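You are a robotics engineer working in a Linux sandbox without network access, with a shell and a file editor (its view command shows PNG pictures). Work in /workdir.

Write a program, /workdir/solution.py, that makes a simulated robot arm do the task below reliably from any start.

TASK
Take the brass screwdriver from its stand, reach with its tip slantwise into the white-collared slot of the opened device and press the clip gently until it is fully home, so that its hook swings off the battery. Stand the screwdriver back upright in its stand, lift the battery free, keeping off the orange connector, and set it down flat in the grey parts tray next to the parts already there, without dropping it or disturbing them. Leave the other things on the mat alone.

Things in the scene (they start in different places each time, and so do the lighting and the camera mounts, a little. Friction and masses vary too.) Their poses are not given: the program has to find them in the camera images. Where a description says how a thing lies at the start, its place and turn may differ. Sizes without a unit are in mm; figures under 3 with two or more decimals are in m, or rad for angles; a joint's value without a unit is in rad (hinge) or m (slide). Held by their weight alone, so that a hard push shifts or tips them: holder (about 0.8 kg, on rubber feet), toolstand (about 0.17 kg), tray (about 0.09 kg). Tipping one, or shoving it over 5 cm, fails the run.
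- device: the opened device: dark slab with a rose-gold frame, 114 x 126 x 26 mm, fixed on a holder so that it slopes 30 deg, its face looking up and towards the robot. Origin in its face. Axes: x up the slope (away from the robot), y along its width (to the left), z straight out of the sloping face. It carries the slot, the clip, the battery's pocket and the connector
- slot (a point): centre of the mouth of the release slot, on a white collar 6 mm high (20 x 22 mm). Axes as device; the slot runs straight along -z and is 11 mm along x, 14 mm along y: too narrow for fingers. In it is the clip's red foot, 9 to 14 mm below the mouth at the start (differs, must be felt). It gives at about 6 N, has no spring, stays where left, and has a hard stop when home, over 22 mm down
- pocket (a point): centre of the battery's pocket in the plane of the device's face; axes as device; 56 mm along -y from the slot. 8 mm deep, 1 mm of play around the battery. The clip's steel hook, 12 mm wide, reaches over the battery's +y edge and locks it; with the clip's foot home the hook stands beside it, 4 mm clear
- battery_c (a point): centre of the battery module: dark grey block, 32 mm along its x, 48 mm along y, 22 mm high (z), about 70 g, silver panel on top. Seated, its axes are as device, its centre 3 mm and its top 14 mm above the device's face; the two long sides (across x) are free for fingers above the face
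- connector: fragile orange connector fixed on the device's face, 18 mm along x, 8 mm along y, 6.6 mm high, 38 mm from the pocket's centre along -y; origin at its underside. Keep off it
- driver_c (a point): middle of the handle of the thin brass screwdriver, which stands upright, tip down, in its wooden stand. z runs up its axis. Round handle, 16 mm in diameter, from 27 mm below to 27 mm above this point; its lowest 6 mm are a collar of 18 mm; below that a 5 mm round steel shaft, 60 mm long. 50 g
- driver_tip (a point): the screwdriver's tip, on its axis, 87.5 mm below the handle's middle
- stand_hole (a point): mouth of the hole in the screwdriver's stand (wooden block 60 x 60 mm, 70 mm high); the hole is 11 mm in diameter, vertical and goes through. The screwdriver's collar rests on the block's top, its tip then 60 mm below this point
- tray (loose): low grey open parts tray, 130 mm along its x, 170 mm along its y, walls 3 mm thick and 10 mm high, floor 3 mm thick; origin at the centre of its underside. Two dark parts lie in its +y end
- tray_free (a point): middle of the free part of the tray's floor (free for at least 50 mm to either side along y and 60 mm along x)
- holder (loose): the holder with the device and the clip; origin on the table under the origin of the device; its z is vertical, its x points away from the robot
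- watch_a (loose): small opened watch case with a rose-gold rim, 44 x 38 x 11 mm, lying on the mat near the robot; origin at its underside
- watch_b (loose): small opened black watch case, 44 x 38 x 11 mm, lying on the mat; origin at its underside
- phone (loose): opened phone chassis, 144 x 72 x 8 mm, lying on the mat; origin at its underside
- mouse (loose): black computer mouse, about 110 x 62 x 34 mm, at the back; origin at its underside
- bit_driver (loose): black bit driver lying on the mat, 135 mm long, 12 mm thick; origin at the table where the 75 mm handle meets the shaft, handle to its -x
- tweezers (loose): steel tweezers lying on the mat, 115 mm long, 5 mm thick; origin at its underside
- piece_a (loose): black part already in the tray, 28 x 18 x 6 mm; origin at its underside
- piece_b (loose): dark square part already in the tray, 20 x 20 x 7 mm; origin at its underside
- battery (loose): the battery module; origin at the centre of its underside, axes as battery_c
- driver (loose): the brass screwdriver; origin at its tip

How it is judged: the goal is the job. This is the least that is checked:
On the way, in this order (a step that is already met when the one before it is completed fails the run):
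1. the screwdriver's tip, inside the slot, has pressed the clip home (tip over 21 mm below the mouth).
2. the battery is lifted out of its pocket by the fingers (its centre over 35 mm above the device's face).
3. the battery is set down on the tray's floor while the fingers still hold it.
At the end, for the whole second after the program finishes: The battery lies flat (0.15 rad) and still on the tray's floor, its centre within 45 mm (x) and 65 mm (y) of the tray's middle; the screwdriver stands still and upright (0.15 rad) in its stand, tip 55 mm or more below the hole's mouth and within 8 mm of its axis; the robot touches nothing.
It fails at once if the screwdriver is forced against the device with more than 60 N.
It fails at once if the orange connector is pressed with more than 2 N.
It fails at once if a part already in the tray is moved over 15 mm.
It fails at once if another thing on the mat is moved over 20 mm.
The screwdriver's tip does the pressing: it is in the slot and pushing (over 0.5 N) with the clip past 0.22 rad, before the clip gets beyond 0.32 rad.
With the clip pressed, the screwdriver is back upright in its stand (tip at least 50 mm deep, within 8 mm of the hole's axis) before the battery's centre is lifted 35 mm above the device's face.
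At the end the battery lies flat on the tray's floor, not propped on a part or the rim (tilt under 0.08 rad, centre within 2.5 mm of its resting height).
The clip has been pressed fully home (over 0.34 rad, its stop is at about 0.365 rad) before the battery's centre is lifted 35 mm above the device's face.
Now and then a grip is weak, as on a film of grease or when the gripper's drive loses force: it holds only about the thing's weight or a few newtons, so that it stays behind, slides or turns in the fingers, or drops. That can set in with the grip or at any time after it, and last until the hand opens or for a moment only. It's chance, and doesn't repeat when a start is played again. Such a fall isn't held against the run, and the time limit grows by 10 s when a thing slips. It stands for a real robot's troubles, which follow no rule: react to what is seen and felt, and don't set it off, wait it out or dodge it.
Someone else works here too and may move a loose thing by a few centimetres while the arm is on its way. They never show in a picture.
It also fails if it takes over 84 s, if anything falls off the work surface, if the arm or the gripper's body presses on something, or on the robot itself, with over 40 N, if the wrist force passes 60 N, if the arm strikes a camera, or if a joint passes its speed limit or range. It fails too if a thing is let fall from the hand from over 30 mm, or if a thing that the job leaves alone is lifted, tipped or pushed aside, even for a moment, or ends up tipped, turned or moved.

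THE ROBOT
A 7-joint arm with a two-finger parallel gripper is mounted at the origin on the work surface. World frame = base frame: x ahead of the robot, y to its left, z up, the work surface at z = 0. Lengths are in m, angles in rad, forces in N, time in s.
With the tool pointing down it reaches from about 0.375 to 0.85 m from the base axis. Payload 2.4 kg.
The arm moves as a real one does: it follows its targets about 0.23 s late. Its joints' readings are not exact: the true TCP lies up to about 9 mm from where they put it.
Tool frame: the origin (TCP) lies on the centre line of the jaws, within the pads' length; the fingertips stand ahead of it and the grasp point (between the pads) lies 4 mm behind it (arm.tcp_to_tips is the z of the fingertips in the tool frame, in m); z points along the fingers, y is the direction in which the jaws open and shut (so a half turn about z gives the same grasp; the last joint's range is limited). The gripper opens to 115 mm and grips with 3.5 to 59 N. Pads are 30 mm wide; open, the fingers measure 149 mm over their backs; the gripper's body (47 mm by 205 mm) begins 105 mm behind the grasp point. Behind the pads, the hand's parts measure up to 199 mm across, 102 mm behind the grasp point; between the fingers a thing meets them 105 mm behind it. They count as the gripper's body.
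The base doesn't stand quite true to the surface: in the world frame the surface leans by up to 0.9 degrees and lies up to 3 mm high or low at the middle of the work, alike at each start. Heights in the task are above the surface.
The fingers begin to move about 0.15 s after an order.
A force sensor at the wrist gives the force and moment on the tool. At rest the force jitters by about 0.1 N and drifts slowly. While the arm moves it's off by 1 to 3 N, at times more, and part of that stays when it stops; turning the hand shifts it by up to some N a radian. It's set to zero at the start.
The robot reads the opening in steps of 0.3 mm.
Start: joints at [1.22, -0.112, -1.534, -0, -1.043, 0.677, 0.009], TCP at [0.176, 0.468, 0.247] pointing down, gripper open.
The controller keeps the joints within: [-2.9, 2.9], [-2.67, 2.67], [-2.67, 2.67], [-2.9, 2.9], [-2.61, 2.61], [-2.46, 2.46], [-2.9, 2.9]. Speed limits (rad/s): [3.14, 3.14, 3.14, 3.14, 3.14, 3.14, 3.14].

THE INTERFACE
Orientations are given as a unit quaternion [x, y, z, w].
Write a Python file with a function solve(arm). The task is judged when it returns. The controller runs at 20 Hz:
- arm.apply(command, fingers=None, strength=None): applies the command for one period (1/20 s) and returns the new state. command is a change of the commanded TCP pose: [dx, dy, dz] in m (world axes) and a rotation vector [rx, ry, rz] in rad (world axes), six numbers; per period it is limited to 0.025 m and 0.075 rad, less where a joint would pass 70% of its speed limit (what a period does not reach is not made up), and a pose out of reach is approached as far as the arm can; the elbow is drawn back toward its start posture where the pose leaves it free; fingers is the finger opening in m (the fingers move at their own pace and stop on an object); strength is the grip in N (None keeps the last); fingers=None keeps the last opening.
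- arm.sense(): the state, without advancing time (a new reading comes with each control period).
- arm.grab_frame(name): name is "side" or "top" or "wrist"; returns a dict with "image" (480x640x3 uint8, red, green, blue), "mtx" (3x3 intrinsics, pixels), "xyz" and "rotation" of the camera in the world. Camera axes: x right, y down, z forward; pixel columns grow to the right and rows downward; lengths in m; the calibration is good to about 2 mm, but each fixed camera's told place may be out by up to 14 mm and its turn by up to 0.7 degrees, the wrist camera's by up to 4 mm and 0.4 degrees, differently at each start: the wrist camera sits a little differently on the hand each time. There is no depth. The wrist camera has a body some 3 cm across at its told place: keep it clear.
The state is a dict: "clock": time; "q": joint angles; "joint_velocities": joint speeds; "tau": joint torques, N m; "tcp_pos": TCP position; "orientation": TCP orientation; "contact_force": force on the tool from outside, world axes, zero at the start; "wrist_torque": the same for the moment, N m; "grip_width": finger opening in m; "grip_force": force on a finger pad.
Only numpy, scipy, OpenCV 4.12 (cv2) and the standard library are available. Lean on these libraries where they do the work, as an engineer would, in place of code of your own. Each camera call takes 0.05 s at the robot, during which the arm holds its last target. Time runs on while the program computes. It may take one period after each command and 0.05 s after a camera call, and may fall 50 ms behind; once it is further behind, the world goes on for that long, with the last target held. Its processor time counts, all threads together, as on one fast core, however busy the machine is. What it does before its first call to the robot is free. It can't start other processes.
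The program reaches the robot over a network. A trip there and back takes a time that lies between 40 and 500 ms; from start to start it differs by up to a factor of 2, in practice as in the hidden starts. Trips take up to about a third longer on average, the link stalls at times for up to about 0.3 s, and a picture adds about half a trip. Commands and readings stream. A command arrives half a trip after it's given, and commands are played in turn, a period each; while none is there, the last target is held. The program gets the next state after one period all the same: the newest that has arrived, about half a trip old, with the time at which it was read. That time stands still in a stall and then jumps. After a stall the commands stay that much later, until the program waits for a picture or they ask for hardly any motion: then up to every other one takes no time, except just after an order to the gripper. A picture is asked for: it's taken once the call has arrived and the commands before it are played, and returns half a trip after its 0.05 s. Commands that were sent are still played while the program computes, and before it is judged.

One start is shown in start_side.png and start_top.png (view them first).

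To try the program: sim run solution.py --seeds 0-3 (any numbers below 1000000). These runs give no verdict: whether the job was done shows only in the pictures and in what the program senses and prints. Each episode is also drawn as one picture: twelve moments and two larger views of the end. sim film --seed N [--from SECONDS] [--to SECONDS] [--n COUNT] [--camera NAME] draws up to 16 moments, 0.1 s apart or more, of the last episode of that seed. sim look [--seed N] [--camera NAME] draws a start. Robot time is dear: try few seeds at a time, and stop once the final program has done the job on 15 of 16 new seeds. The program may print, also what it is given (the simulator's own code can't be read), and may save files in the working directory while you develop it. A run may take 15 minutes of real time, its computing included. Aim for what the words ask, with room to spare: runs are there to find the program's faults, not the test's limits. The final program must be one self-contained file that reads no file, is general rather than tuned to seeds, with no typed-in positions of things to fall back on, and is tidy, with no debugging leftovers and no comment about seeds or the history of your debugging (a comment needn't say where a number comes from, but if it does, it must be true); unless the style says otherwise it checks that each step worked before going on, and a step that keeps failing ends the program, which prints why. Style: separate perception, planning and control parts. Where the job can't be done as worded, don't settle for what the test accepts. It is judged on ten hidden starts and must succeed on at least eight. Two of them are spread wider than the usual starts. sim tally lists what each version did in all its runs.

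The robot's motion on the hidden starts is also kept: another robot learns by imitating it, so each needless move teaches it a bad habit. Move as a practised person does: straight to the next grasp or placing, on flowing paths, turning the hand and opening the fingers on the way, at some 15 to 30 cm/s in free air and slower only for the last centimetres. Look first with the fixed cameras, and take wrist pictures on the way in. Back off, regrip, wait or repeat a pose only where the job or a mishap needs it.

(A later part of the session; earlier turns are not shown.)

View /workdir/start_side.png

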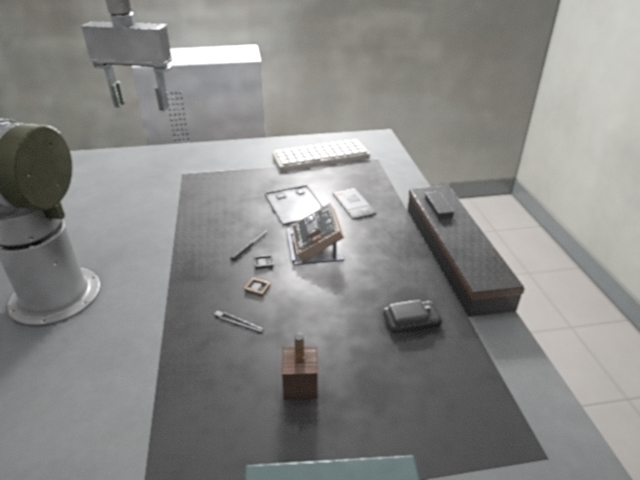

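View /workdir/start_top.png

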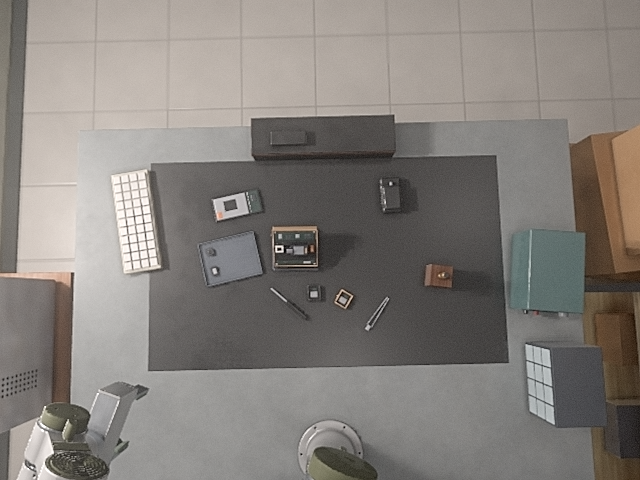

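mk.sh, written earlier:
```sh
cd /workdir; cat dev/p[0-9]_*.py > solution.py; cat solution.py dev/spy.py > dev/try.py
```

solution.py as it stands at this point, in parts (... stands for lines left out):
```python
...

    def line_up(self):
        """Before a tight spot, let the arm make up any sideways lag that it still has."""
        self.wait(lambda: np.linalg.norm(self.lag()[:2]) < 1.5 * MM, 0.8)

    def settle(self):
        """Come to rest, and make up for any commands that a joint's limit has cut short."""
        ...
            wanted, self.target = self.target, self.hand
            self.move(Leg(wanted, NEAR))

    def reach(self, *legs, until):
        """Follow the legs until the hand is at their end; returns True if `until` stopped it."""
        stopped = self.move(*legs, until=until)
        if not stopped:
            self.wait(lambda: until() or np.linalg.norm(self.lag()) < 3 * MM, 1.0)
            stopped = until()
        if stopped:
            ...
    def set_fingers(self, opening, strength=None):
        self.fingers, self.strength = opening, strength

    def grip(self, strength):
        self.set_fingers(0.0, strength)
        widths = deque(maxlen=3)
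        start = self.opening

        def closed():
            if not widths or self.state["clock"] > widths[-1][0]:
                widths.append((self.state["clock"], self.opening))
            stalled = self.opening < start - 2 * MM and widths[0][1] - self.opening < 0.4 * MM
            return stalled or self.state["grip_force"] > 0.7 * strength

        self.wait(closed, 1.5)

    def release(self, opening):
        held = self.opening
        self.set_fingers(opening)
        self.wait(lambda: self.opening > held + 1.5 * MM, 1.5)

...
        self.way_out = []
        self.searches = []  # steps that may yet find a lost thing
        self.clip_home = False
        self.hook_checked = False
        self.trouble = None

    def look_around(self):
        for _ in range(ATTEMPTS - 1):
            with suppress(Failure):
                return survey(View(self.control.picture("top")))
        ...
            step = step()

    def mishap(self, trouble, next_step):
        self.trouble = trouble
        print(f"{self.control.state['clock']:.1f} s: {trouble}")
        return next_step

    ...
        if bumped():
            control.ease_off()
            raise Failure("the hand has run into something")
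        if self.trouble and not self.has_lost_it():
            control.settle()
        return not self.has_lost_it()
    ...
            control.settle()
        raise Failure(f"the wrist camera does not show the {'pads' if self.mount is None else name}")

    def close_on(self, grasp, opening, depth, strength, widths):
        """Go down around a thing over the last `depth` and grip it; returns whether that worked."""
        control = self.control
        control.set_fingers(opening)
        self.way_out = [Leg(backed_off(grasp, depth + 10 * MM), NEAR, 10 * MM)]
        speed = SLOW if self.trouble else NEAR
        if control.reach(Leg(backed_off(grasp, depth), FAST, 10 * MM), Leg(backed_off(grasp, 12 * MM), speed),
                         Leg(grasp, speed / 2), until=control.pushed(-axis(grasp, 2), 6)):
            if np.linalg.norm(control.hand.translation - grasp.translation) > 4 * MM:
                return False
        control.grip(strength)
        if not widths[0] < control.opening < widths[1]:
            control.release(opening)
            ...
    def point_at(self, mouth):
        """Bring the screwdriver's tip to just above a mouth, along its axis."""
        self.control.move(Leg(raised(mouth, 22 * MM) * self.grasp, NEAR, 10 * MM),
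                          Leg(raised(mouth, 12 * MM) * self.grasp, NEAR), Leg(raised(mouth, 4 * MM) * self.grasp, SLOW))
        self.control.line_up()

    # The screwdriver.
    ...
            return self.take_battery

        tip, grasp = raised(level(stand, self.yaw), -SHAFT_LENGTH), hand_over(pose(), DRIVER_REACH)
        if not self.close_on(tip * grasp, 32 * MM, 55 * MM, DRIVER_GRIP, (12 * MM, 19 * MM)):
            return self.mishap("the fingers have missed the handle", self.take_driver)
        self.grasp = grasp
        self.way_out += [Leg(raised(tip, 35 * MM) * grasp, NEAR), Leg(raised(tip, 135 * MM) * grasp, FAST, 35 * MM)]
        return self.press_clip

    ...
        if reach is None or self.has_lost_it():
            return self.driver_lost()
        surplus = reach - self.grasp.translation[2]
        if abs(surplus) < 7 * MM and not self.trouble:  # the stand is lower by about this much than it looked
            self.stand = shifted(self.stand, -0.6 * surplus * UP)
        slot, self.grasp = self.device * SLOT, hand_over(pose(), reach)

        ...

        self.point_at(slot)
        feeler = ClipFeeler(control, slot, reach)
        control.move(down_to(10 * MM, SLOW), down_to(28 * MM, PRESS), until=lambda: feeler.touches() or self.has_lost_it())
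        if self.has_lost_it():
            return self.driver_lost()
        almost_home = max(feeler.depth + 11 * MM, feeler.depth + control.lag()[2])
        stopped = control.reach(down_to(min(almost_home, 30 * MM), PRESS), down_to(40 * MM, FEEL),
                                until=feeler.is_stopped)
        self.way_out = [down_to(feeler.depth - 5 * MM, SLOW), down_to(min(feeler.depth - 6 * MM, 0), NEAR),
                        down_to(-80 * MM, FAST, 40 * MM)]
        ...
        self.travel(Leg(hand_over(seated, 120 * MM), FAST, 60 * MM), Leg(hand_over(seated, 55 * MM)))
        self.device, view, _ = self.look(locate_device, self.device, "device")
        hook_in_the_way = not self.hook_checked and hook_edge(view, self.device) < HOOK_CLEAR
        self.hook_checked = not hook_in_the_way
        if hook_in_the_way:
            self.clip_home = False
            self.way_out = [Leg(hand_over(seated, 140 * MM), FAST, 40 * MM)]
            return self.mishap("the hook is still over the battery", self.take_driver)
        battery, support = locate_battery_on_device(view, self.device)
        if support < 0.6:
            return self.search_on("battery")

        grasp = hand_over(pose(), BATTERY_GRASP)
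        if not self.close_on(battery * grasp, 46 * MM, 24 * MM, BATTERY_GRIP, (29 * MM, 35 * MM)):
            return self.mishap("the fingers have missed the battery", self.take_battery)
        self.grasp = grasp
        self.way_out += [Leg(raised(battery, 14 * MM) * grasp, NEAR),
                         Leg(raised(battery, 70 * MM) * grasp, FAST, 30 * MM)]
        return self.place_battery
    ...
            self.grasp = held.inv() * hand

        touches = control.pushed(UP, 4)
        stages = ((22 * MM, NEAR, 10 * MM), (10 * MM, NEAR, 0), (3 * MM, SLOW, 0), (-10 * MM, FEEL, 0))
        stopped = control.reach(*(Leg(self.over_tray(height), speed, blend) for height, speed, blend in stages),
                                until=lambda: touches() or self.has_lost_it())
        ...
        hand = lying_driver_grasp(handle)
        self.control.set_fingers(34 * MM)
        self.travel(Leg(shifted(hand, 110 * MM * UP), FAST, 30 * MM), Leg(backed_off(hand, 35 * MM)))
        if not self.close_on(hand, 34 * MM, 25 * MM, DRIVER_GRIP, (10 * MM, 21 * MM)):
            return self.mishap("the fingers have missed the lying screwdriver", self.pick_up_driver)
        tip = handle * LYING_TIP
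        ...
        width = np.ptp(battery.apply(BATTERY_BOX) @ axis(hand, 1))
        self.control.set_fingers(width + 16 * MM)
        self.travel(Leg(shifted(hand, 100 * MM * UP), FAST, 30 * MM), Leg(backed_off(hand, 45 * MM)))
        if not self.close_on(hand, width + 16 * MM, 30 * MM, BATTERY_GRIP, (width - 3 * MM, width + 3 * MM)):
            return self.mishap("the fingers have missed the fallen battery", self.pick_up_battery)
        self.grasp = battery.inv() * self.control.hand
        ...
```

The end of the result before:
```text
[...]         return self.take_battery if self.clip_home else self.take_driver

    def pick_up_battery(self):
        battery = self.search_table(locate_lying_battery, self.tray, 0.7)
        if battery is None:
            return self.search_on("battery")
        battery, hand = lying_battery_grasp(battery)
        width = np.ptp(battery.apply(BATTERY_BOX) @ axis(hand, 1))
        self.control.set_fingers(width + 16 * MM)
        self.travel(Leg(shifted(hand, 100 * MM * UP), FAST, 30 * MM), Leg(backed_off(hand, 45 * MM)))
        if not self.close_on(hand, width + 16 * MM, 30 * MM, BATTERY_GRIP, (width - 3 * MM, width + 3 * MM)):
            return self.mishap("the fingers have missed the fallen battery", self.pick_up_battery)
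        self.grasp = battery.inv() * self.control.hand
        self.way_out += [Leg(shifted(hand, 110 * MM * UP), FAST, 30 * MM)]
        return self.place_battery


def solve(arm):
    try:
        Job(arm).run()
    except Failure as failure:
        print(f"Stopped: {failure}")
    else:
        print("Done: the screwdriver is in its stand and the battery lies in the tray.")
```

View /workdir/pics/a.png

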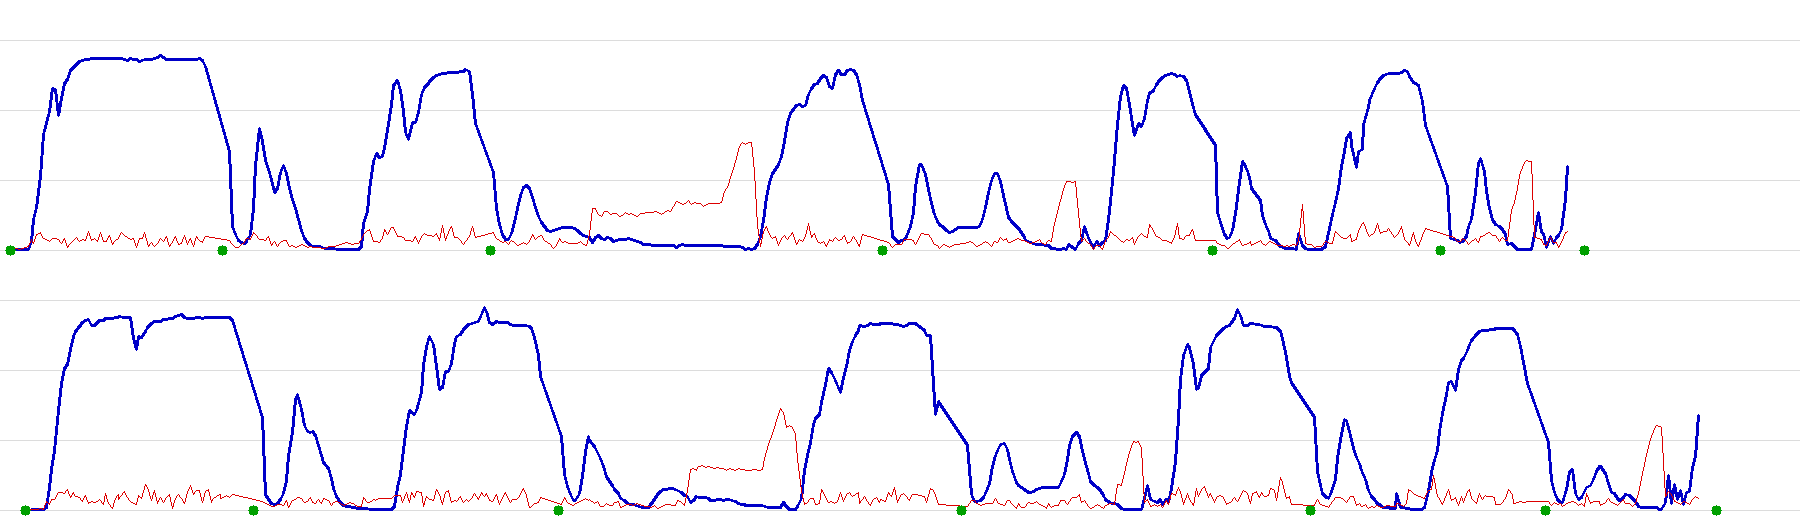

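```bash
cd /workdir; python3 - <<'E'
def rep(s,a,b):
    assert a in s,a
    return s.replace(a,b)
s=open('dev/p4_ctl.py').read()
s=rep(s,"        self.wait(lambda: np.linalg.norm(self.lag()[:2]) < 1.5 * MM, 0.8)\n","        if not self.wait(lambda: np.linalg.norm(self.lag()[:2]) < 1.5 * MM, 0.8):\n            self.settle()\n")
s=rep(s,"def reach(self, *legs, until):","def reach(self, *legs, until, within=2 * MM):")
s=rep(s,"self.lag()) < 3 * MM, 1.0)","self.lag()) < within, 1.0)")
s=rep(s,"start - 2 * MM","start - 5 * MM")
s=rep(s,"    def grip(self, strength):\n",'    def grip(self, strength):\n        """Close the fingers until they press firmly or come to a stop."""\n')
s=rep(s,"    def release(self, opening):\n",'    def release(self, opening):\n        """Open the fingers, waiting only until they have let go."""\n')
s=rep(s,"def reach(","def approach(")
open('dev/p4_ctl.py','w').write(s)

s=open('dev/p5_job.py').read()
s=s.replace("control.reach(","control.approach(")
s=rep(s,"        self.hook_checked = False\n        self.trouble = None\n","        self.hook_checked = False\n        self.battery_moved = False\n        self.trouble = None  # the last mishap\n        self.recovering = False\n")
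s=rep(s,"        self.trouble = trouble\n","        self.trouble, self.recovering = trouble, True\n")
s=rep(s,"if self.trouble and not self.has","if self.recovering and not self.has")
a=s.index("    def close_on");b=s.index("        control.grip(strength)")
s=s[:a]+'''    def close_on(self, grasp, opening, depth, strength, widths, speed=NEAR):
        """Go down around a thing over the last `depth` and grip it; returns whether that worked."""
        control, entry = self.control, Leg(backed_off(grasp, depth), FAST, 10 * MM)
        control.set_fingers(opening)
        self.way_out = [Leg(backed_off(grasp, depth + 10 * MM), NEAR, 10 * MM)]
        if np.linalg.norm(grasp.inv().apply(control.target.translation)[:2]) > depth / 2:
            control.move(entry)
            control.line_up()
        blocked = control.approach(entry, Leg(backed_off(grasp, 12 * MM), speed), Leg(grasp, speed / 2),
                                   until=control.pushed(-axis(grasp, 2), 5), within=8 * MM)
        if blocked and np.linalg.norm(control.hand.translation - grasp.translation) > 4 * MM:
            return False
'''+s[b:]
s=rep(s,"tip * grasp, 32 * MM, 55 * MM","tip * grasp, 35 * MM, 58 * MM")
s=rep(s,"        self.grasp = grasp\n","        self.grasp, self.recovering = grasp, False\n")
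s=rep(s,"(10 * MM, 21 * MM)):","(10 * MM, 21 * MM), SLOW):")
s=rep(s,"""        if not self.close_on(hand, width + 16 * MM, 30 * MM, BATTERY_GRIP, (width - 3 * MM, width + 3 * MM)):""","""        if not self.close_on(hand, width + 16 * MM, 30 * MM, BATTERY_GRIP, (width - 3 * MM, width + 3 * MM), SLOW):""")
s=rep(s,"self.hook_checked = not hook_in_the_way","self.hook_checked = True")
s=rep(s,"""        battery, support = locate_battery_on_device(view, self.device)
        if support < 0.6:
            return self.search_on("battery")
""","""        battery = seated
        if self.battery_moved:
            battery, support = locate_battery_on_device(view, self.device)
            if support < 0.65:
                return self.search_on("battery")
""")
s=rep(s,"""        self.way_out += [Leg(raised(battery, 14""","""        self.battery_moved = True
        self.way_out += [Leg(raised(battery, 14""")
s=rep(s,"""        control.move(down_to(10 * MM, SLOW), down_to(28 * MM, PRESS), until=lambda: feeler.touches() or self.has_lost_it())""","""        control.move(down_to(10 * MM, SLOW), down_to(28 * MM, PRESS),
                     until=lambda: feeler.touches() or self.has_lost_it())""")
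s=rep(s,"""        almost_home = max(feeler.depth + 11 * MM, feeler.depth + control.lag()[2])
        stopped = control.approach(down_to(min(almost_home, 30 * MM), PRESS), down_to(40 * MM, FEEL),
                                until=feeler.is_stopped)""","""        almost_home = min(feeler.depth + max(11 * MM, control.lag()[2]), 30 * MM)
        stopped = control.approach(down_to(almost_home, PRESS), down_to(42 * MM, FEEL), until=feeler.is_stopped)""")
s=rep(s,"stages),\n                      until","stages),\n                         until")
s=rep(s,"stages),\n                                until","stages),\n                                   until")
s=rep(s,"(-10 * MM, FEEL, 0)","(-14 * MM, FEEL, 0)")
s=rep(s,"""        if abs(surplus) < 7 * MM and not self.trouble:  # the stand is lower by about this much than it looked
""","""        if abs(surplus) < 7 * MM:  # a small surplus mostly means that the stand is lower than it looked
""")
s=rep(s,"""Leg(raised(mouth, 12 * MM) * self.grasp, NEAR), Leg(""","""Leg(raised(mouth, 12 * MM) * self.grasp, NEAR),
                          Leg(""")
open('dev/p5_job.py','w').write(s)
E
sh dev/mk.sh; sed -n '1,/^# Control/p' solution.py
```

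```text
"""Release the battery clip with the screwdriver, then move the battery to the parts tray.

Perception  finds things roughly in the top camera and fits edge models to wrist pictures.
Planning    turns the poses found into hand poses and smooth, timed paths.
Control     streams the paths to the arm and watches force and grip.
Job         runs the steps in order, checks each one and repeats what has failed.

Lengths are in m, angles in rad, forces in N.
"""
from collections import Counter, deque, namedtuple
from contextlib import suppress
from functools import lru_cache, partial
from itertools import product

import cv2
import numpy as np
from scipy.ndimage import gaussian_filter1d, minimum_filter1d
from scipy.optimize import least_squares
from scipy.spatial.transform import RigidTransform, Rotation

cv2.setNumThreads(1)

MM = 1e-3
UP = np.array([0.0, 0.0, 1.0])


def pose(position=(0, 0, 0), rotation=None):
    return RigidTransform.from_components(position, Rotation.identity() if rotation is None else rotation)


def shifted(frame, offset):
    """The frame moved by an offset in world axes."""
    return pose(offset) * frame


def raised(frame, height):
    """The frame moved along its own z axis."""
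    return frame * pose(height * UP)


def about_z(angle):
    return Rotation.from_rotvec(angle * UP)


def axis(frame, index):
    return frame.as_matrix()[:3, index]


def yaw_of(frame):
    x = axis(frame, 0)
    return np.arctan2(x[1], x[0])


def box(x, y, z):
    """Corners of a box, from its three ranges in mm."""
    return np.array(list(product(x, y, z))) * MM


# The robot.
PERIOD = 0.05
START_TARGET = np.array([0.176, 0.468, 0.247])
FINGERTIPS = 8 * MM
TOLD_MOUNT = pose([-0.08065, 0.02032, -0.18372], Rotation.from_rotvec([-0.20414, 0.20387, -1.55973]))

# The things.
SLOPE = Rotation.from_euler("y", -30, degrees=True)
DEVICE_HEIGHT = 53 * MM
DEVICE_BOX = box((-59, 59), (-65, 65), (-27, 3))
SLOT = pose([0, 45 * MM, 6 * MM])
SEATED_BATTERY = pose([-0.7 * MM, -11 * MM, 3 * MM])
STAND_HEIGHT = 70 * MM
STAND_BOX = box((-30, 30), (-30, 30), (-70, 0))
TRAY_BOX = box((-65, 65), (-85, 85), (0, 10))
TRAY_FREE = pose([0, -22 * MM, 3 * MM])
BATTERY_BOX = box((-16, 16), (-24, 24), (-11, 11))
SHAFT_LENGTH = 60.5 * MM
DRIVER_LENGTH = 114.5 * MM
LYING_TIP = pose([87.5 * MM, 0, 2 * MM], Rotation.from_euler("y", -91.2, degrees=True))  # the collar lifts it


class Failure(Exception):
    """The job cannot go on."""


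# ======================================================================================
# Perception
# ======================================================================================

# Colour channels, as weights of red, green and blue.
BRIGHT = (0.3, 0.59, 0.11)
RED = (1.0, -1.0, 0.0)
BLUE = (-1.0, 0.0, 1.0)
YELLOW = (0.0, 1.0, -1.0)
BRASS = (-0.4, 1.4, -1.0)
GREEN = (-0.5, 1.0, -0.5)
ANY_CHANGE = None

Fit = namedtuple("Fit", "pose support")


def sample(image, pixels):
    """Bilinear samples of an image at pixels of shape (rows, columns, 2)."""
    return cv2.remap(image, pixels.astype(np.float32), None, cv2.INTER_LINEAR)


class View:
    """A picture with its camera pose and a mask of the pixels that the hand leaves clear."""

    def __init__(self, frame, camera=None):
        self.frame = frame
        self.image = frame["image"].astype(np.float32)
        self.mtx = np.asarray(frame["mtx"])
        self.camera = told_pose(frame) if camera is None else camera
        self.matrix = self.mtx @ self.camera.inv().as_matrix()[:3]
        self.clear = np.zeros(self.image.shape[:2], np.float32)
        self.clear[4:-4, 4:-4] = 1

    def project(self, points):
        h = points @ self.matrix[:, :3].T + self.matrix[:, 3]
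        return h[..., :2] / h[..., 2:]

    def channel(self, weights):
        if weights is ANY_CHANGE:
            return self.image
        return cv2.GaussianBlur(cv2.transform(self.image, np.array([weights], np.float32)), (0, 0), 0.7)

    def colour_at(self, weights, points):
        """A colour channel's values where these points, of shape (rows, columns, 3), show."""
        return sample(self.image, self.project(points)) @ np.array(weights)

    def hide(self, corners):
        hull = cv2.convexHull(np.int32(np.round(self.project(corners))))
        cv2.fillConvexPoly(self.clear, hull, 0)

    def sees(self, pixels):
        return sample(self.clear, pixels[None])[0] > 0.99

    def edge_normals(self, edges, frame):
        """Pixels of a model's edge points, and the unit normals that point inside."""
        pixels = self.project(frame.apply(edges[:, 0]))
        along = self.project(frame.apply(edges[:, 1])) - pixels
        along /= np.linalg.norm(along, axis=1, keepdims=True)
        return pixels, np.column_stack([along[:, 1], -along[:, 0]])


def told_pose(frame):
    return pose(frame["xyz"], Rotation.from_quat(frame["rotation"]))


def outline(corners, spacing=2 * MM, closed=True):
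    """Edge model of a polygon that runs anticlockwise around the more strongly coloured side.

    Each row holds a point on the edge and a second point just ahead of it.
    """
    rows = []
    ends = np.roll(corners, -1, axis=0) if closed else corners[1:]
    for a, b in zip(corners, ends):
        count = max(1, round(np.linalg.norm(b - a) / spacing))
        points = a + np.outer((np.arange(count) + 1) / (count + 1), b - a)
        rows.append(np.stack([points, points + 0.01 * (b - a)], axis=1))
    return np.concatenate(rows)


def rectangle(x, y, z):
    """Anticlockwise corners of a level rectangle, from its ranges and height in mm."""
    return np.array([(x[0], y[0], z), (x[1], y[0], z), (x[1], y[1], z), (x[0], y[1], z)]) * MM


def circle(centre, radius, count=12):
    """Anticlockwise points of a level circle, from its centre and radius in mm."""
    a = np.linspace(0, 2 * np.pi, count, endpoint=False)
    return (np.array(centre) + radius * np.column_stack([np.cos(a), np.sin(a), 0 * a])) * MM


def silhouette(view, corners, frame, spacing=2 * MM):
    """Edge model of the outline of a convex body as the view shows it."""
    pixels = np.float32(view.project(frame.apply(corners)))
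    return outline(corners[cv2.convexHull(pixels, clockwise=True, returnPoints=False).ravel()], spacing)


@lru_cache(maxsize=4)
def edge_field(view, colour, blur, contrast):
    """Edge directions as complex numbers whose size nears 1 well above the contrast.

    Where any change counts, the numbers are squared, which makes opposite directions equal.
    """
    image = cv2.GaussianBlur(view.channel(colour), (0, 0), blur)
    gx, gy = (cv2.Sobel(image, cv2.CV_32F, i, 1 - i, scale=blur / 3) for i in (1, 0))
    if colour is ANY_CHANGE:
        xx, yy, xy = (cv2.transform(a * b, np.full((1, 3), 1 / 3)) for a, b in ((gx, gx), (gy, gy), (gx, gy)))
        gx, gy, contrast = xx - yy, 2 * xy, contrast ** 2
    gain = 1 / (cv2.magnitude(gx, gy) + contrast)
    return cv2.merge([gx * gain, gy * gain])


def search(view, colour, edges, guess, contrast, reach, step, turns, axes=np.eye(3)):
    """Slide an edge model along two axes, turn it about the third, and return the best pose."""
    distance = np.linalg.norm(guess.translation - view.camera.translation)
    blur = round(0.45 * step * view.mtx[0, 0] / distance, 1)
    field = edge_field(view, colour, blur, contrast) * view.clear[..., None]
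    steps = np.arange(-reach, reach + step / 2, step)
    offsets = np.array(list(product(steps, steps))) @ axes[:2]
    moves = np.float32(view.matrix[:, :3] @ offsets.T)[:, :, None]
    best_score, best = -np.inf, guess
    for turn in turns:
        frame = pose(guess.translation, Rotation.from_rotvec(turn * axes[2]) * guess.rotation)
        normals = view.edge_normals(edges, frame)[1] @ (1, 1j)
        wanted = np.complex64(normals ** 2 if colour is ANY_CHANGE else normals).view(np.float32)
        points = view.matrix[:, :3] @ frame.apply(edges[:, 0]).T + view.matrix[:, 3:]
        u, v, w = np.float32(points)[:, None] + moves
        scores = cv2.remap(field, u / w, v / w, cv2.INTER_NEAREST).reshape(len(offsets), -1) @ wanted
        if scores.max() > best_score:
            best_score, best = scores.max(), shifted(frame, offsets[scores.argmax()])
    return best


def find_edges(image, pixels, normals, radius):
    """Offset and height of the best edge along each normal, near edges being preferred.

    In a single channel the edge must rise; in a colour image any change counts.
    """
    offsets = np.arange(-radius - 1.5, radius + 1.6, 0.5)
    profile = sample(image, pixels[:, None] + offsets[None, :, None] * normals[:, None])
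    rise, offsets = profile[:, 4:] - profile[:, :-4], offsets[2:-2]
    if rise.ndim == 3:
        rise = np.linalg.norm(rise, axis=2)
    peak = (rise[:, 1:-1] >= rise[:, :-2]) & (rise[:, 1:-1] >= rise[:, 2:])
    index = (rise[:, 1:-1] * peak / (1 + (offsets[1:-1] / radius) ** 2)).argmax(axis=1)
    rows = np.arange(len(pixels))
    a, b, c = (rise[rows, index + i] for i in range(3))
    return offsets[index + 1] + 0.25 * (c - a) / np.maximum(2 * b - a - c, 1e-6), b * peak[rows, index]


def fit(view, colour, edges, guess, contrast, spread, radii=(6, 3, 2)):
    """Refine the pose of an edge model.

    spread says how far the guess may be out: three shifts and three turns, in its own axes.
    The support is the share of the visible model that lies on edges in the picture.
    """
    image = view.channel(colour)
    place = guess.as_matrix()[:3]

    def moved(x):
        d = x[:6] * spread
        return guess * pose(d[:3], Rotation.from_rotvec(d[3:]))

    def misses(x, points, found, normals):
        d = x[:6] * spread
        pixels = view.project((points @ cv2.Rodrigues(d[3:])[0].T + d[:3]) @ place[:, :3].T + place[:, 3])
        bloom = 0.0 if colour is ANY_CHANGE else 0.3 * x[6]  # bright patches show a little too large
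        return ((pixels - found) * normals).sum(axis=1) - bloom

    x, support = np.zeros(7), 0.0
    for radius in radii:
        pixels, normals = view.edge_normals(edges, moved(x))
        offsets, heights = find_edges(image, pixels, normals, radius)
        visible = view.sees(pixels)
        use = visible & (heights > contrast)
        if use.sum() < max(8, len(edges) / 5):
            return Fit(guess, 0.0)
        data = edges[use, 0], (pixels + offsets[:, None] * normals)[use], normals[use]
        scale = radius / 5

        def residuals(x):
            r = misses(x, *data) / scale
            return np.concatenate([np.sign(r) * np.sqrt(np.log1p(r * r)), x])

        x = least_squares(residuals, x, method="lm", ftol=1e-3).x
        support = (np.abs(misses(x, *data)) < 1.0).sum() / visible.sum()
    return Fit(moved(x), support)


def best_fit(results):
    return max(results, key=lambda result: result.support)


def pad_edges(opening, silhouette_only):
    """Edge model of both pads, in the frame of the wrist camera at its told mount."""
    near, far, inner, tip, heel = -13.8, 16.2, opening / 2 / MM, 7.6, -51.5
    outer = inner + 8.8
    chains = [[(near, inner, tip), (near, outer, tip), (near, outer, heel)],
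              [(far, outer, heel), (far, inner, heel), (far, inner, tip)]]
    if not silhouette_only:
        chains.append([(near, outer, heel), (near, inner, heel), (near, inner, tip)])
    edges = np.concatenate([outline(np.array(chain[i:i + 2]) * MM, spacing, closed=False)
                            for chain in chains for i, spacing in enumerate((1 * MM, 3 * MM))])
    edges = np.concatenate([edges, edges[:, ::-1] * (1, -1, 1)])
    return TOLD_MOUNT.inv().apply(edges.reshape(-1, 3)).reshape(edges.shape)


def calibrate_mount(frame, opening):
    """The wrist camera's true pose on the hand, from where the open pads show in its picture."""
    view, spread = View(frame, pose()), np.array([2.5 * MM] * 3 + [0.004] * 3)
    rough = fit(view, GREEN, pad_edges(opening, True), pose(), 1.2, spread, (14, 8, 4))
    fine = fit(view, ANY_CHANGE, pad_edges(opening, False), rough.pose, 10, spread, (2.5, 1.5))
    return Fit(TOLD_MOUNT * fine.pose.inv(), min(rough.support, fine.support))


def wrist_view(frame, mount, opening):
    """The view of a wrist picture, with the hand masked, and the hand's pose when it was taken."""
    hand = told_pose(frame) * TOLD_MOUNT.inv()
    view = View(frame, hand * mount)
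    half = opening / 2 / MM
    for side in (1, -1):
        view.hide(hand.apply(box((-17, 17), (side * (half - 1), side * (half + 18)), (-105, 9))))
    view.hide(hand.apply(box((-24, 24), (-103, 103), (-125, -104))))
    return view, hand


# The frame's inner edge, the collar, the slot's mouth, three bright chips and four screws.
DEVICE_EDGES = np.concatenate(
    [outline(rectangle((-54.8, 54.8), (-60.8, 60.8), 2)[::-1], 8 * MM),
     outline(rectangle((-10, 10), (34, 56), 6)),
     outline(rectangle((-5.5, 5.5), (38, 52), 6)[::-1]),
     outline(rectangle((31, 45), (36, 46), 1.5), 3 * MM),
     outline(rectangle((33, 43), (-13, -3), 1.5), 3 * MM),
     outline(rectangle((-48, -42), (-43, -23), 1.5), 3 * MM)]
    + [outline(circle((x, y, 1), 2.5)) for x in (-50, 50) for y in (-55, 55)])


def locate_device(view, guess, reach):
    rough = search(view, BRIGHT, DEVICE_EDGES[::2], guess, 40, reach, 3 * MM, np.linspace(-0.3, 0.3, 9))
    return fit(view, BRIGHT, DEVICE_EDGES, rough, 12, np.array([0.01, 0.01, 0.01, 0.025, 0.015, 0.1]))


BOX_SPREAD = np.array([0.01, 0.01, 0.005, 0.006, 0.006, 0.2])


def locate_box(view, colour, corners, guess, reach, spacing):
    """Pose of a coloured box that stands on the table."""
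    rough = search(view, colour, silhouette(view, corners, guess, 3 * spacing), guess, 8,
                   reach, 5 * MM, np.linspace(-0.72, 0.72, 13))
    for radii in ((10, 6), (4, 2.5)):
        start = pose([*rough.translation[:2], guess.translation[2]], about_z(yaw_of(rough)))
        rough, support = fit(view, colour, silhouette(view, corners, start, spacing), start, 2.5, BOX_SPREAD, radii)
    return Fit(rough, support)


STAND_TOP = outline(rectangle((-30, 30), (-30, 30), 0))
STAND_HOLE = outline(circle((0, 0, 0), 5.5, 36))
STANDING_CAP = outline(circle((0, 0, 54), 8, 36))


def locate_stand(view, guess, reach, height_spread=8 * MM):
    """Pose of the mouth of the stand's hole.

    Glare can take the colour out of the stand's sides, so its sharp edges have the last word.
    """
    rough = locate_box(view, RED, STAND_BOX, guess, reach, 2 * MM).pose
    rough = pose([*rough.translation[:2], guess.translation[2]], about_z(yaw_of(rough)))
    edges = np.concatenate([STAND_TOP, STAND_HOLE, STANDING_CAP, silhouette(view, STAND_BOX, rough, 6 * MM)])
    near = search(view, ANY_CHANGE, edges, rough, 18, 20 * MM, 1 * MM, (-0.04, 0, 0.04))
    wood = view.colour_at(RED, near.apply(circle((0, 0, 0), 22))[None])
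    if np.median(wood) < np.median(view.image[::16, ::16] @ RED) + 5:
        return Fit(near, 0.0)
    edges = STAND_TOP if driver_stands_in(view, near) else np.concatenate([STAND_TOP, STAND_HOLE])
    spread = np.r_[BOX_SPREAD[:2], height_spread, BOX_SPREAD[3:]]
< truncated lines 358-411 >
...(view, ANY_CHANGE, rim, cap, 18, 8 * MM, 0.7 * MM, (0,), cap.rotation.as_matrix().T)
    cap, support = fit(view, ANY_CHANGE, rim, cap, 8, np.array([3 * MM, 3 * MM, 6 * MM, 1e-4, 1e-4, 1e-4]), (3, 2))
    cap = slot.inv().apply(cap.translation)
    tip = slot * pose(cap, Rotation.align_vectors([cap - rest], [UP])[0]) * pose(-DRIVER_LENGTH * UP)
    return tip if support > 0.5 and is_brass(view, tip.apply(np.outer(np.arange(58, 76, 2) * MM, UP))) else None


def locate_lying_driver(view, floor, reach):
    """Pose of the handle's middle of a lying screwdriver, with x towards its tip and z up."""
    turns = np.linspace(0, np.pi, 18, endpoint=False)
    rough = search(view, BRASS, LYING_HANDLE, raised(floor, 8.5 * MM), 8, reach, 4 * MM, turns)
    spread = np.array([5 * MM, 5 * MM, 0.3 * MM, 1e-4, 1e-4, 0.2])
    rough = fit(view, BRASS, LYING_HANDLE, rough, 2, spread).pose
    if not is_brass(view, rough.apply(np.outer(np.arange(-20, 21, 4) * MM, (1, 0, 0)))):
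        return Fit(rough, 0.0)
    edges = np.concatenate([LYING_HANDLE, LYING_SHAFT])
    return best_fit(fit(view, ANY_CHANGE, edges, rough * pose(rotation=about_z(turn)), 14, spread, (4, 2))
                    for turn in (0, np.pi))


def hook_edge(view, device):
    """The device's y at which the hook's bright top begins."""
    ys = np.arange(5, 26, 0.25)
    lines = [device.apply(np.column_stack([x + 0 * ys, ys, 18 + 0 * ys]) * MM) for x in (-3, 0, 3)]
    profile = np.median(view.colour_at(BRIGHT, np.array(lines)), axis=0)
    return ys[gaussian_filter1d(profile, 5, order=1).argmax()] * MM


# The silver panel and the label on the battery's top.
BATTERY_MARKS = np.concatenate([outline(rectangle((-12, 12), (-14, 14), 11)),
                                outline(rectangle((-8, 8), (-22, -18), 11))])

# The ways a battery can lie (flat, on a long side, on end), each with the height of its centre.
BATTERY_RESTS = [pose(11 * MM * UP), pose(16 * MM * UP, Rotation.from_euler("y", 90, degrees=True)),
                 pose(24 * MM * UP, Rotation.from_euler("x", 90, degrees=True))]


def fit_marked_battery(view, guess):
    edges = np.concatenate([BATTERY_MARKS, silhouette(view, BATTERY_BOX, guess, 4 * MM)])
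    return fit(view, ANY_CHANGE, edges, guess, 12, np.array([3 * MM] * 3 + [0.06] * 3), (5, 3, 2))


def locate_held_battery(view, hand, guess):
    """Pose of a battery between the pads, where it may have slid and turned."""
    axes = hand.rotation.as_matrix().T[[2, 0, 1]]
    rough = search(view, BRIGHT, BATTERY_MARKS, guess, 25, 14 * MM, 2 * MM, np.linspace(-0.8, 0.8, 17), axes)
    return best_fit(fit_marked_battery(view, start) for start in (guess, rough))


def locate_battery_on_device(view, device):
    """Pose of the battery in its pocket or, after a slip, askew on the device's face."""
    seated = device * SEATED_BATTERY
    found, support = fit_marked_battery(view, seated)
    if support > 0.6 and np.linalg.norm(seated.inv().apply(found.translation)[:2]) < 2.5 * MM:
        return Fit(seated, support)
    axes, turns = device.rotation.as_matrix().T, np.linspace(-1.5, 1.5, 21)
    starts = (search(view, BRIGHT, BATTERY_MARKS, raised(seated, height), 25, 45 * MM, 2 * MM, turns, axes)
              for height in (0, 4 * MM, 8 * MM))
    return best_fit(fit_marked_battery(view, start) for start in starts)


def upper_face(battery):
    """Corners, in order, of the battery's face that looks up."""
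    return BATTERY_BOX[battery.rotation.apply(BATTERY_BOX)[:, 2] > 0][[0, 1, 3, 2]]


def lying_battery_edges(view, battery):
    return np.concatenate([outline(upper_face(battery), 3 * MM), silhouette(view, BATTERY_BOX, battery, 3 * MM)])


def fit_lying_battery(view, guess):
    spread = np.abs(guess.rotation.as_matrix().T) @ (3 * MM, 3 * MM, 0.7 * MM)
    return fit(view, ANY_CHANGE, lying_battery_edges(view, guess), guess, 12, np.r_[spread, [0.04] * 3], (4, 2))


def has_plain_grey_top(view, battery):
    face = upper_face(battery)
    rings = [outline(face.mean(axis=0) + share * (face - face.mean(axis=0)))[:, 0] for share in (0.2, 0.45, 0.7)]
    points = battery.apply(np.concatenate(rings))[None]
    low, high = np.percentile(view.colour_at(BRIGHT, points), (5, 95))
    return high < 1.5 * low and np.abs(view.colour_at(RED, points)).mean() < 8


def marks_outwards(view, battery):
    """The pose of a battery with a plain face up, turned so that z comes out of the face with the marks."""
    over = pose(rotation=Rotation.from_euler("y", np.pi))
    if battery.inv().apply(view.camera.translation)[2] < 0:
        battery = battery * over
    facing, top = view.colour_at(BRIGHT, battery.apply([11 * MM * UP, upper_face(battery).mean(axis=0)])[None])[0]
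    return battery if facing > 1.4 * top else battery * over


def locate_lying_battery(view, floor, reach):
    """Pose of a battery that lies on a level floor, with its marks or a plain face up."""
    turns = np.linspace(0, 2 * np.pi, 36, endpoint=False)
    rough = search(view, BRIGHT, BATTERY_MARKS[::2], floor * BATTERY_RESTS[0], 25, reach, 3 * MM, turns)
    marked = fit_marked_battery(view, rough)
    label = marked.pose.apply(rectangle((-5, 5), (-20.5, -19.5), 11))
    if marked.support > 0.7 and view.colour_at(BLUE, label[None]).max() < -12:
        return marked

    results = [Fit(floor, 0.0)]
    for _ in range(2):
        places = [search(view, ANY_CHANGE, outline(upper_face(rest), 5 * MM), floor * rest, 10, reach, 3 * MM,
                         turns[:18]) * rest.inv() for rest in BATTERY_RESTS]
        for place, rest, turn in product(places, BATTERY_RESTS, (0, np.pi / 2)):
            rough = place * pose(rotation=about_z(turn)) * rest
            rough = search(view, ANY_CHANGE, lying_battery_edges(view, rough), rough, 10, 14 * MM, 1.2 * MM,
                           (-0.1, 0, 0.1))
            if has_plain_grey_top(view, rough):
                found, support = fit_lying_battery(view, rough)
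                doubt = 0.15 if rest is BATTERY_RESTS[2] else 0  # an end also fits three edges of a larger face
                results.append(Fit(marks_outwards(view, found), support - doubt))
        if best_fit(results).support > 0.75:
            break
        for place in places:
            view.hide(place.apply(box((-25, 25), (-25, 25), (0, 25))))
    return best_fit(results)


class TableMap:
    """A picture redrawn from above on a level plane: columns along x, rows along y."""

    CORNER, SIZE, CELL = np.array([0.22, -0.58]), (280, 464), 2.5 * MM

    def __init__(self, view, height):
        self.height = height
        plane = np.array([[self.CELL, 0, self.CORNER[0]], [0, self.CELL, self.CORNER[1]], [0, 0, height], [0, 0, 1]])
        image = cv2.warpPerspective(view.image, view.matrix @ plane, self.SIZE,
                                    flags=cv2.INTER_LINEAR | cv2.WARP_INVERSE_MAP)
        grey = np.median(image[::4, ::4].reshape(-1, 3), axis=0)
        self.image = image * (grey.mean() / grey)

    def warmth(self, blur):
        red, _, blue = cv2.split(cv2.GaussianBlur(self.image, (0, 0), blur))
        return (red - blue) / (red + blue + 20)

    def pose(self, cell, degrees):
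        return pose([*(self.CORNER + self.CELL * np.array(cell)), self.height], about_z(np.radians(degrees)))

    def find_rectangle(self, masks, size, name):
        """Pose of the filled patch, in any of the masks, that is most like a rectangle of this size."""
        best_misfit, best = 0.8, None
        for mask in masks:
            mask = cv2.morphologyEx(np.uint8(mask), cv2.MORPH_OPEN, np.ones((5, 5)))
            for contour in cv2.findContours(mask, cv2.RETR_LIST, cv2.CHAIN_APPROX_SIMPLE)[0]:
                centre, (a, b), angle = cv2.minAreaRect(contour)
                if a > b:
                    a, b, angle = b, a, angle - 90
                x, y, w, h = cv2.boundingRect(contour)
                filled = mask[y:y + h, x:x + w].sum() / max(a * b, 1)
                misfit = np.abs(np.array([a, b]) * self.CELL / size - 1).sum() + 1.5 * max(0, 0.95 - filled)
                if misfit < best_misfit:
                    best_misfit, best = misfit, self.pose(centre, angle)
        if best is None:
            raise Failure(f"the top camera does not show the {name}")
        return best


def survey(view):
    """Rough poses of the stand, the device and the tray in the top camera's view."""
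    table = TableMap(view, STAND_HEIGHT)
    warmth = table.warmth(1)
    stand = table.find_rectangle((warmth > 0.045, warmth > 0.08), (0.064, 0.072), "stand")

    table = TableMap(view, DEVICE_HEIGHT)
    gold = np.clip(table.warmth(0.8), 0, 0.12)
    matches = []
    for angle in range(-42, 43, 6):
        ring = np.zeros((75, 75), np.float32)
        corners = cv2.boxPoints(((37, 37), (0.102 / table.CELL, 0.124 / table.CELL), angle))
        cv2.polylines(ring, [np.int32(corners * 16)], True, 1, 2, shift=4)
        _, score, _, corner = cv2.minMaxLoc(cv2.matchTemplate(gold, ring / ring.sum(), cv2.TM_CCOEFF))
        matches.append((score, angle, corner))
    score, angle, corner = max(matches)
    if score < 0.015:
        raise Failure("the top camera does not show the device")
    device = table.pose(np.add(corner, 37), angle) * pose(rotation=SLOPE)

    table = TableMap(view, 0)
    warmth = table.warmth(1.6)
    tray = table.find_rectangle((warmth < -0.018, warmth < -0.03, warmth < -0.045), (0.132, 0.172), "tray")
    return stand, device, tray


# ======================================================================================
# Planning
# ======================================================================================

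FAST, NEAR, SLOW, PRESS, FEEL = 0.28, 0.12, 0.032, 0.016, 0.006
ACCELERATION = 0.8
TURN_ARM = 0.22  # a turn counts as the way that a point this far from its axis goes

# The hand over a thing's frame: fingers along -z, jaws along x, the camera on the +y side.
HAND_DOWN = Rotation.from_matrix([[0, -1, 0], [-1, 0, 0], [0, 0, -1]])

DRIVER_REACH = SHAFT_LENGTH + 17 * MM  # TCP to tip, with the fingertips just above the collar
BATTERY_GRASP = 8.5 * MM  # TCP above the battery's centre: the fingertips clear the device's face

# A straight stretch of a path; the corner at its end is rounded over the length `blend`.
Leg = namedtuple("Leg", "pose speed blend", defaults=(FAST, 0.0))


def hand_over(frame, height):
    """Hand pose with the TCP at a height on the frame's z axis."""
    return frame * pose(height * UP, HAND_DOWN)


def level(frame, yaw):
    """An upright frame with the given yaw at the same place."""
    return pose(frame.translation, about_z(yaw))


def backed_off(hand, distance):
    return raised(hand, -distance)


def wrapped(angle):
    return (angle + np.pi) % (2 * np.pi) - np.pi


def middle_yaw(position):
    """The hand's yaw that leaves the last joint in the middle of its range: the camera faces outwards."""
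    return np.arctan2(position[1], position[0]) - np.pi / 2


def coordinates(hand):
    """Position, tilt and yaw of the hand, the yaw counted so that no turn crosses the last joint's gap."""
    tilt = Rotation.align_vectors([axis(hand, 2)], [-UP])[0]
    yaw = (tilt.inv() * hand.rotation * HAND_DOWN.inv()).as_rotvec()[2]
    middle = middle_yaw(hand.translation)
    return np.r_[hand.translation, TURN_ARM * np.r_[tilt.as_rotvec()[:2], middle + wrapped(yaw - middle)]]


def hand_poses(path):
    """The inverse of coordinates, for many rows."""
    turns = path[:, 3:] / TURN_ARM
    tilt, yaw = Rotation.from_rotvec(turns * (1, 1, 0)), Rotation.from_rotvec(turns * UP)
    return pose(path[:, :3], tilt * yaw * HAND_DOWN)


def handier(hand):
    """Of a grasp and its half turn, the one that keeps the last joint away from its limits."""
    easy = (about_z(middle_yaw(hand.translation) + 0.5) * HAND_DOWN).apply((0, 1, 0))
    return hand if axis(hand, 1) @ easy > 0 else hand * pose(rotation=about_z(np.pi))


def lying_driver_grasp(handle):
    """A grasp that slants towards the tip, so that the hand stays clear of the stand when the tip is down."""
    slant = Rotation.from_euler("y", -30, degrees=True) * about_z(-np.pi / 2) * HAND_DOWN
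    return handier(handle * pose([3 * MM, 0, 8 * MM], slant))


def lying_battery_grasp(battery):
    """The battery's frame with z to the face that is to end up on top, and the hand's pose for it.

    A battery on its side or end is gripped slantwise, so that swinging the hand over lays it flat.
    """
    if axis(battery, 2)[2] < -0.7:
        battery = battery * pose(rotation=Rotation.from_euler("y", np.pi))
    if axis(battery, 2)[2] > 0.7:
        return battery, handier(hand_over(battery, BATTERY_GRASP))
    face = axis(battery, 2)
    slant = Rotation.align_vectors([-(face + UP), np.cross(face, UP)], [UP, (0, 1, 0)])[0]
    height = battery.rotation.apply(BATTERY_BOX)[:, 2].max() - 12 * MM
    return battery, handier(pose(battery.translation + 8.5 * MM * face + height * UP, slant))


def plan_path(start, legs):
    """Hand poses, one per period, along the legs, within their speeds and the acceleration."""
    knots = [coordinates(start)] + [coordinates(leg.pose) for leg in legs]
    points, limits = [knots[0][None]], [[0.0]]

    def add_curve(control, end, speed):
        begin = points[-1][-1]
        length = np.linalg.norm(control - begin) + np.linalg.norm(end - control)
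        if length > 1e-6:
            u = np.linspace(0, 1, int(length / MM) + 3)[1:, None]
            points.append((1 - u) ** 2 * begin + 2 * u * (1 - u) * control + u ** 2 * end)
            limits.append(np.full(len(u), speed))

    for leg, before, corner, after in zip(legs, knots, knots[1:], knots[2:] + knots[-1:]):
        entry, leave = (corner + (k - corner) * min(0.5, leg.blend / max(np.linalg.norm(k - corner), 1e-9))
                        for k in (before, after))
        add_curve((points[-1][-1] + entry) / 2, entry, leg.speed)
        add_curve(corner, leave, leg.speed)
    if len(points) == 1:
        return []

    points, speed = np.concatenate(points), np.concatenate(limits)
    steps = np.maximum(np.linalg.norm(np.diff(points, axis=0), axis=1), 1e-9)
    bend = np.linalg.norm(np.diff(np.diff(points, axis=0) / steps[:, None], axis=0), axis=1) / steps[1:]
    speed[1:-1] = np.minimum(speed[1:-1], np.sqrt(1.5 * ACCELERATION / np.maximum(bend, 1e-6)))
    speed[-1] = 0
    gain = 2 * ACCELERATION * np.r_[0, np.cumsum(steps)]
    rising = np.minimum.accumulate(speed ** 2 - gain) + gain
    falling = np.minimum.accumulate((speed ** 2 + gain)[::-1])[::-1] - gain
    speed = np.sqrt(np.maximum(np.minimum(rising, falling), 1e-10))
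    times = np.r_[0, np.cumsum(2 * steps / (speed[1:] + speed[:-1]))]
    ticks = np.linspace(0, times[-1], int(np.ceil(times[-1] / PERIOD)) + 1)[1:]
    return hand_poses(np.column_stack([np.interp(ticks, times, column) for column in points.T]))


# ======================================================================================
# Control
```

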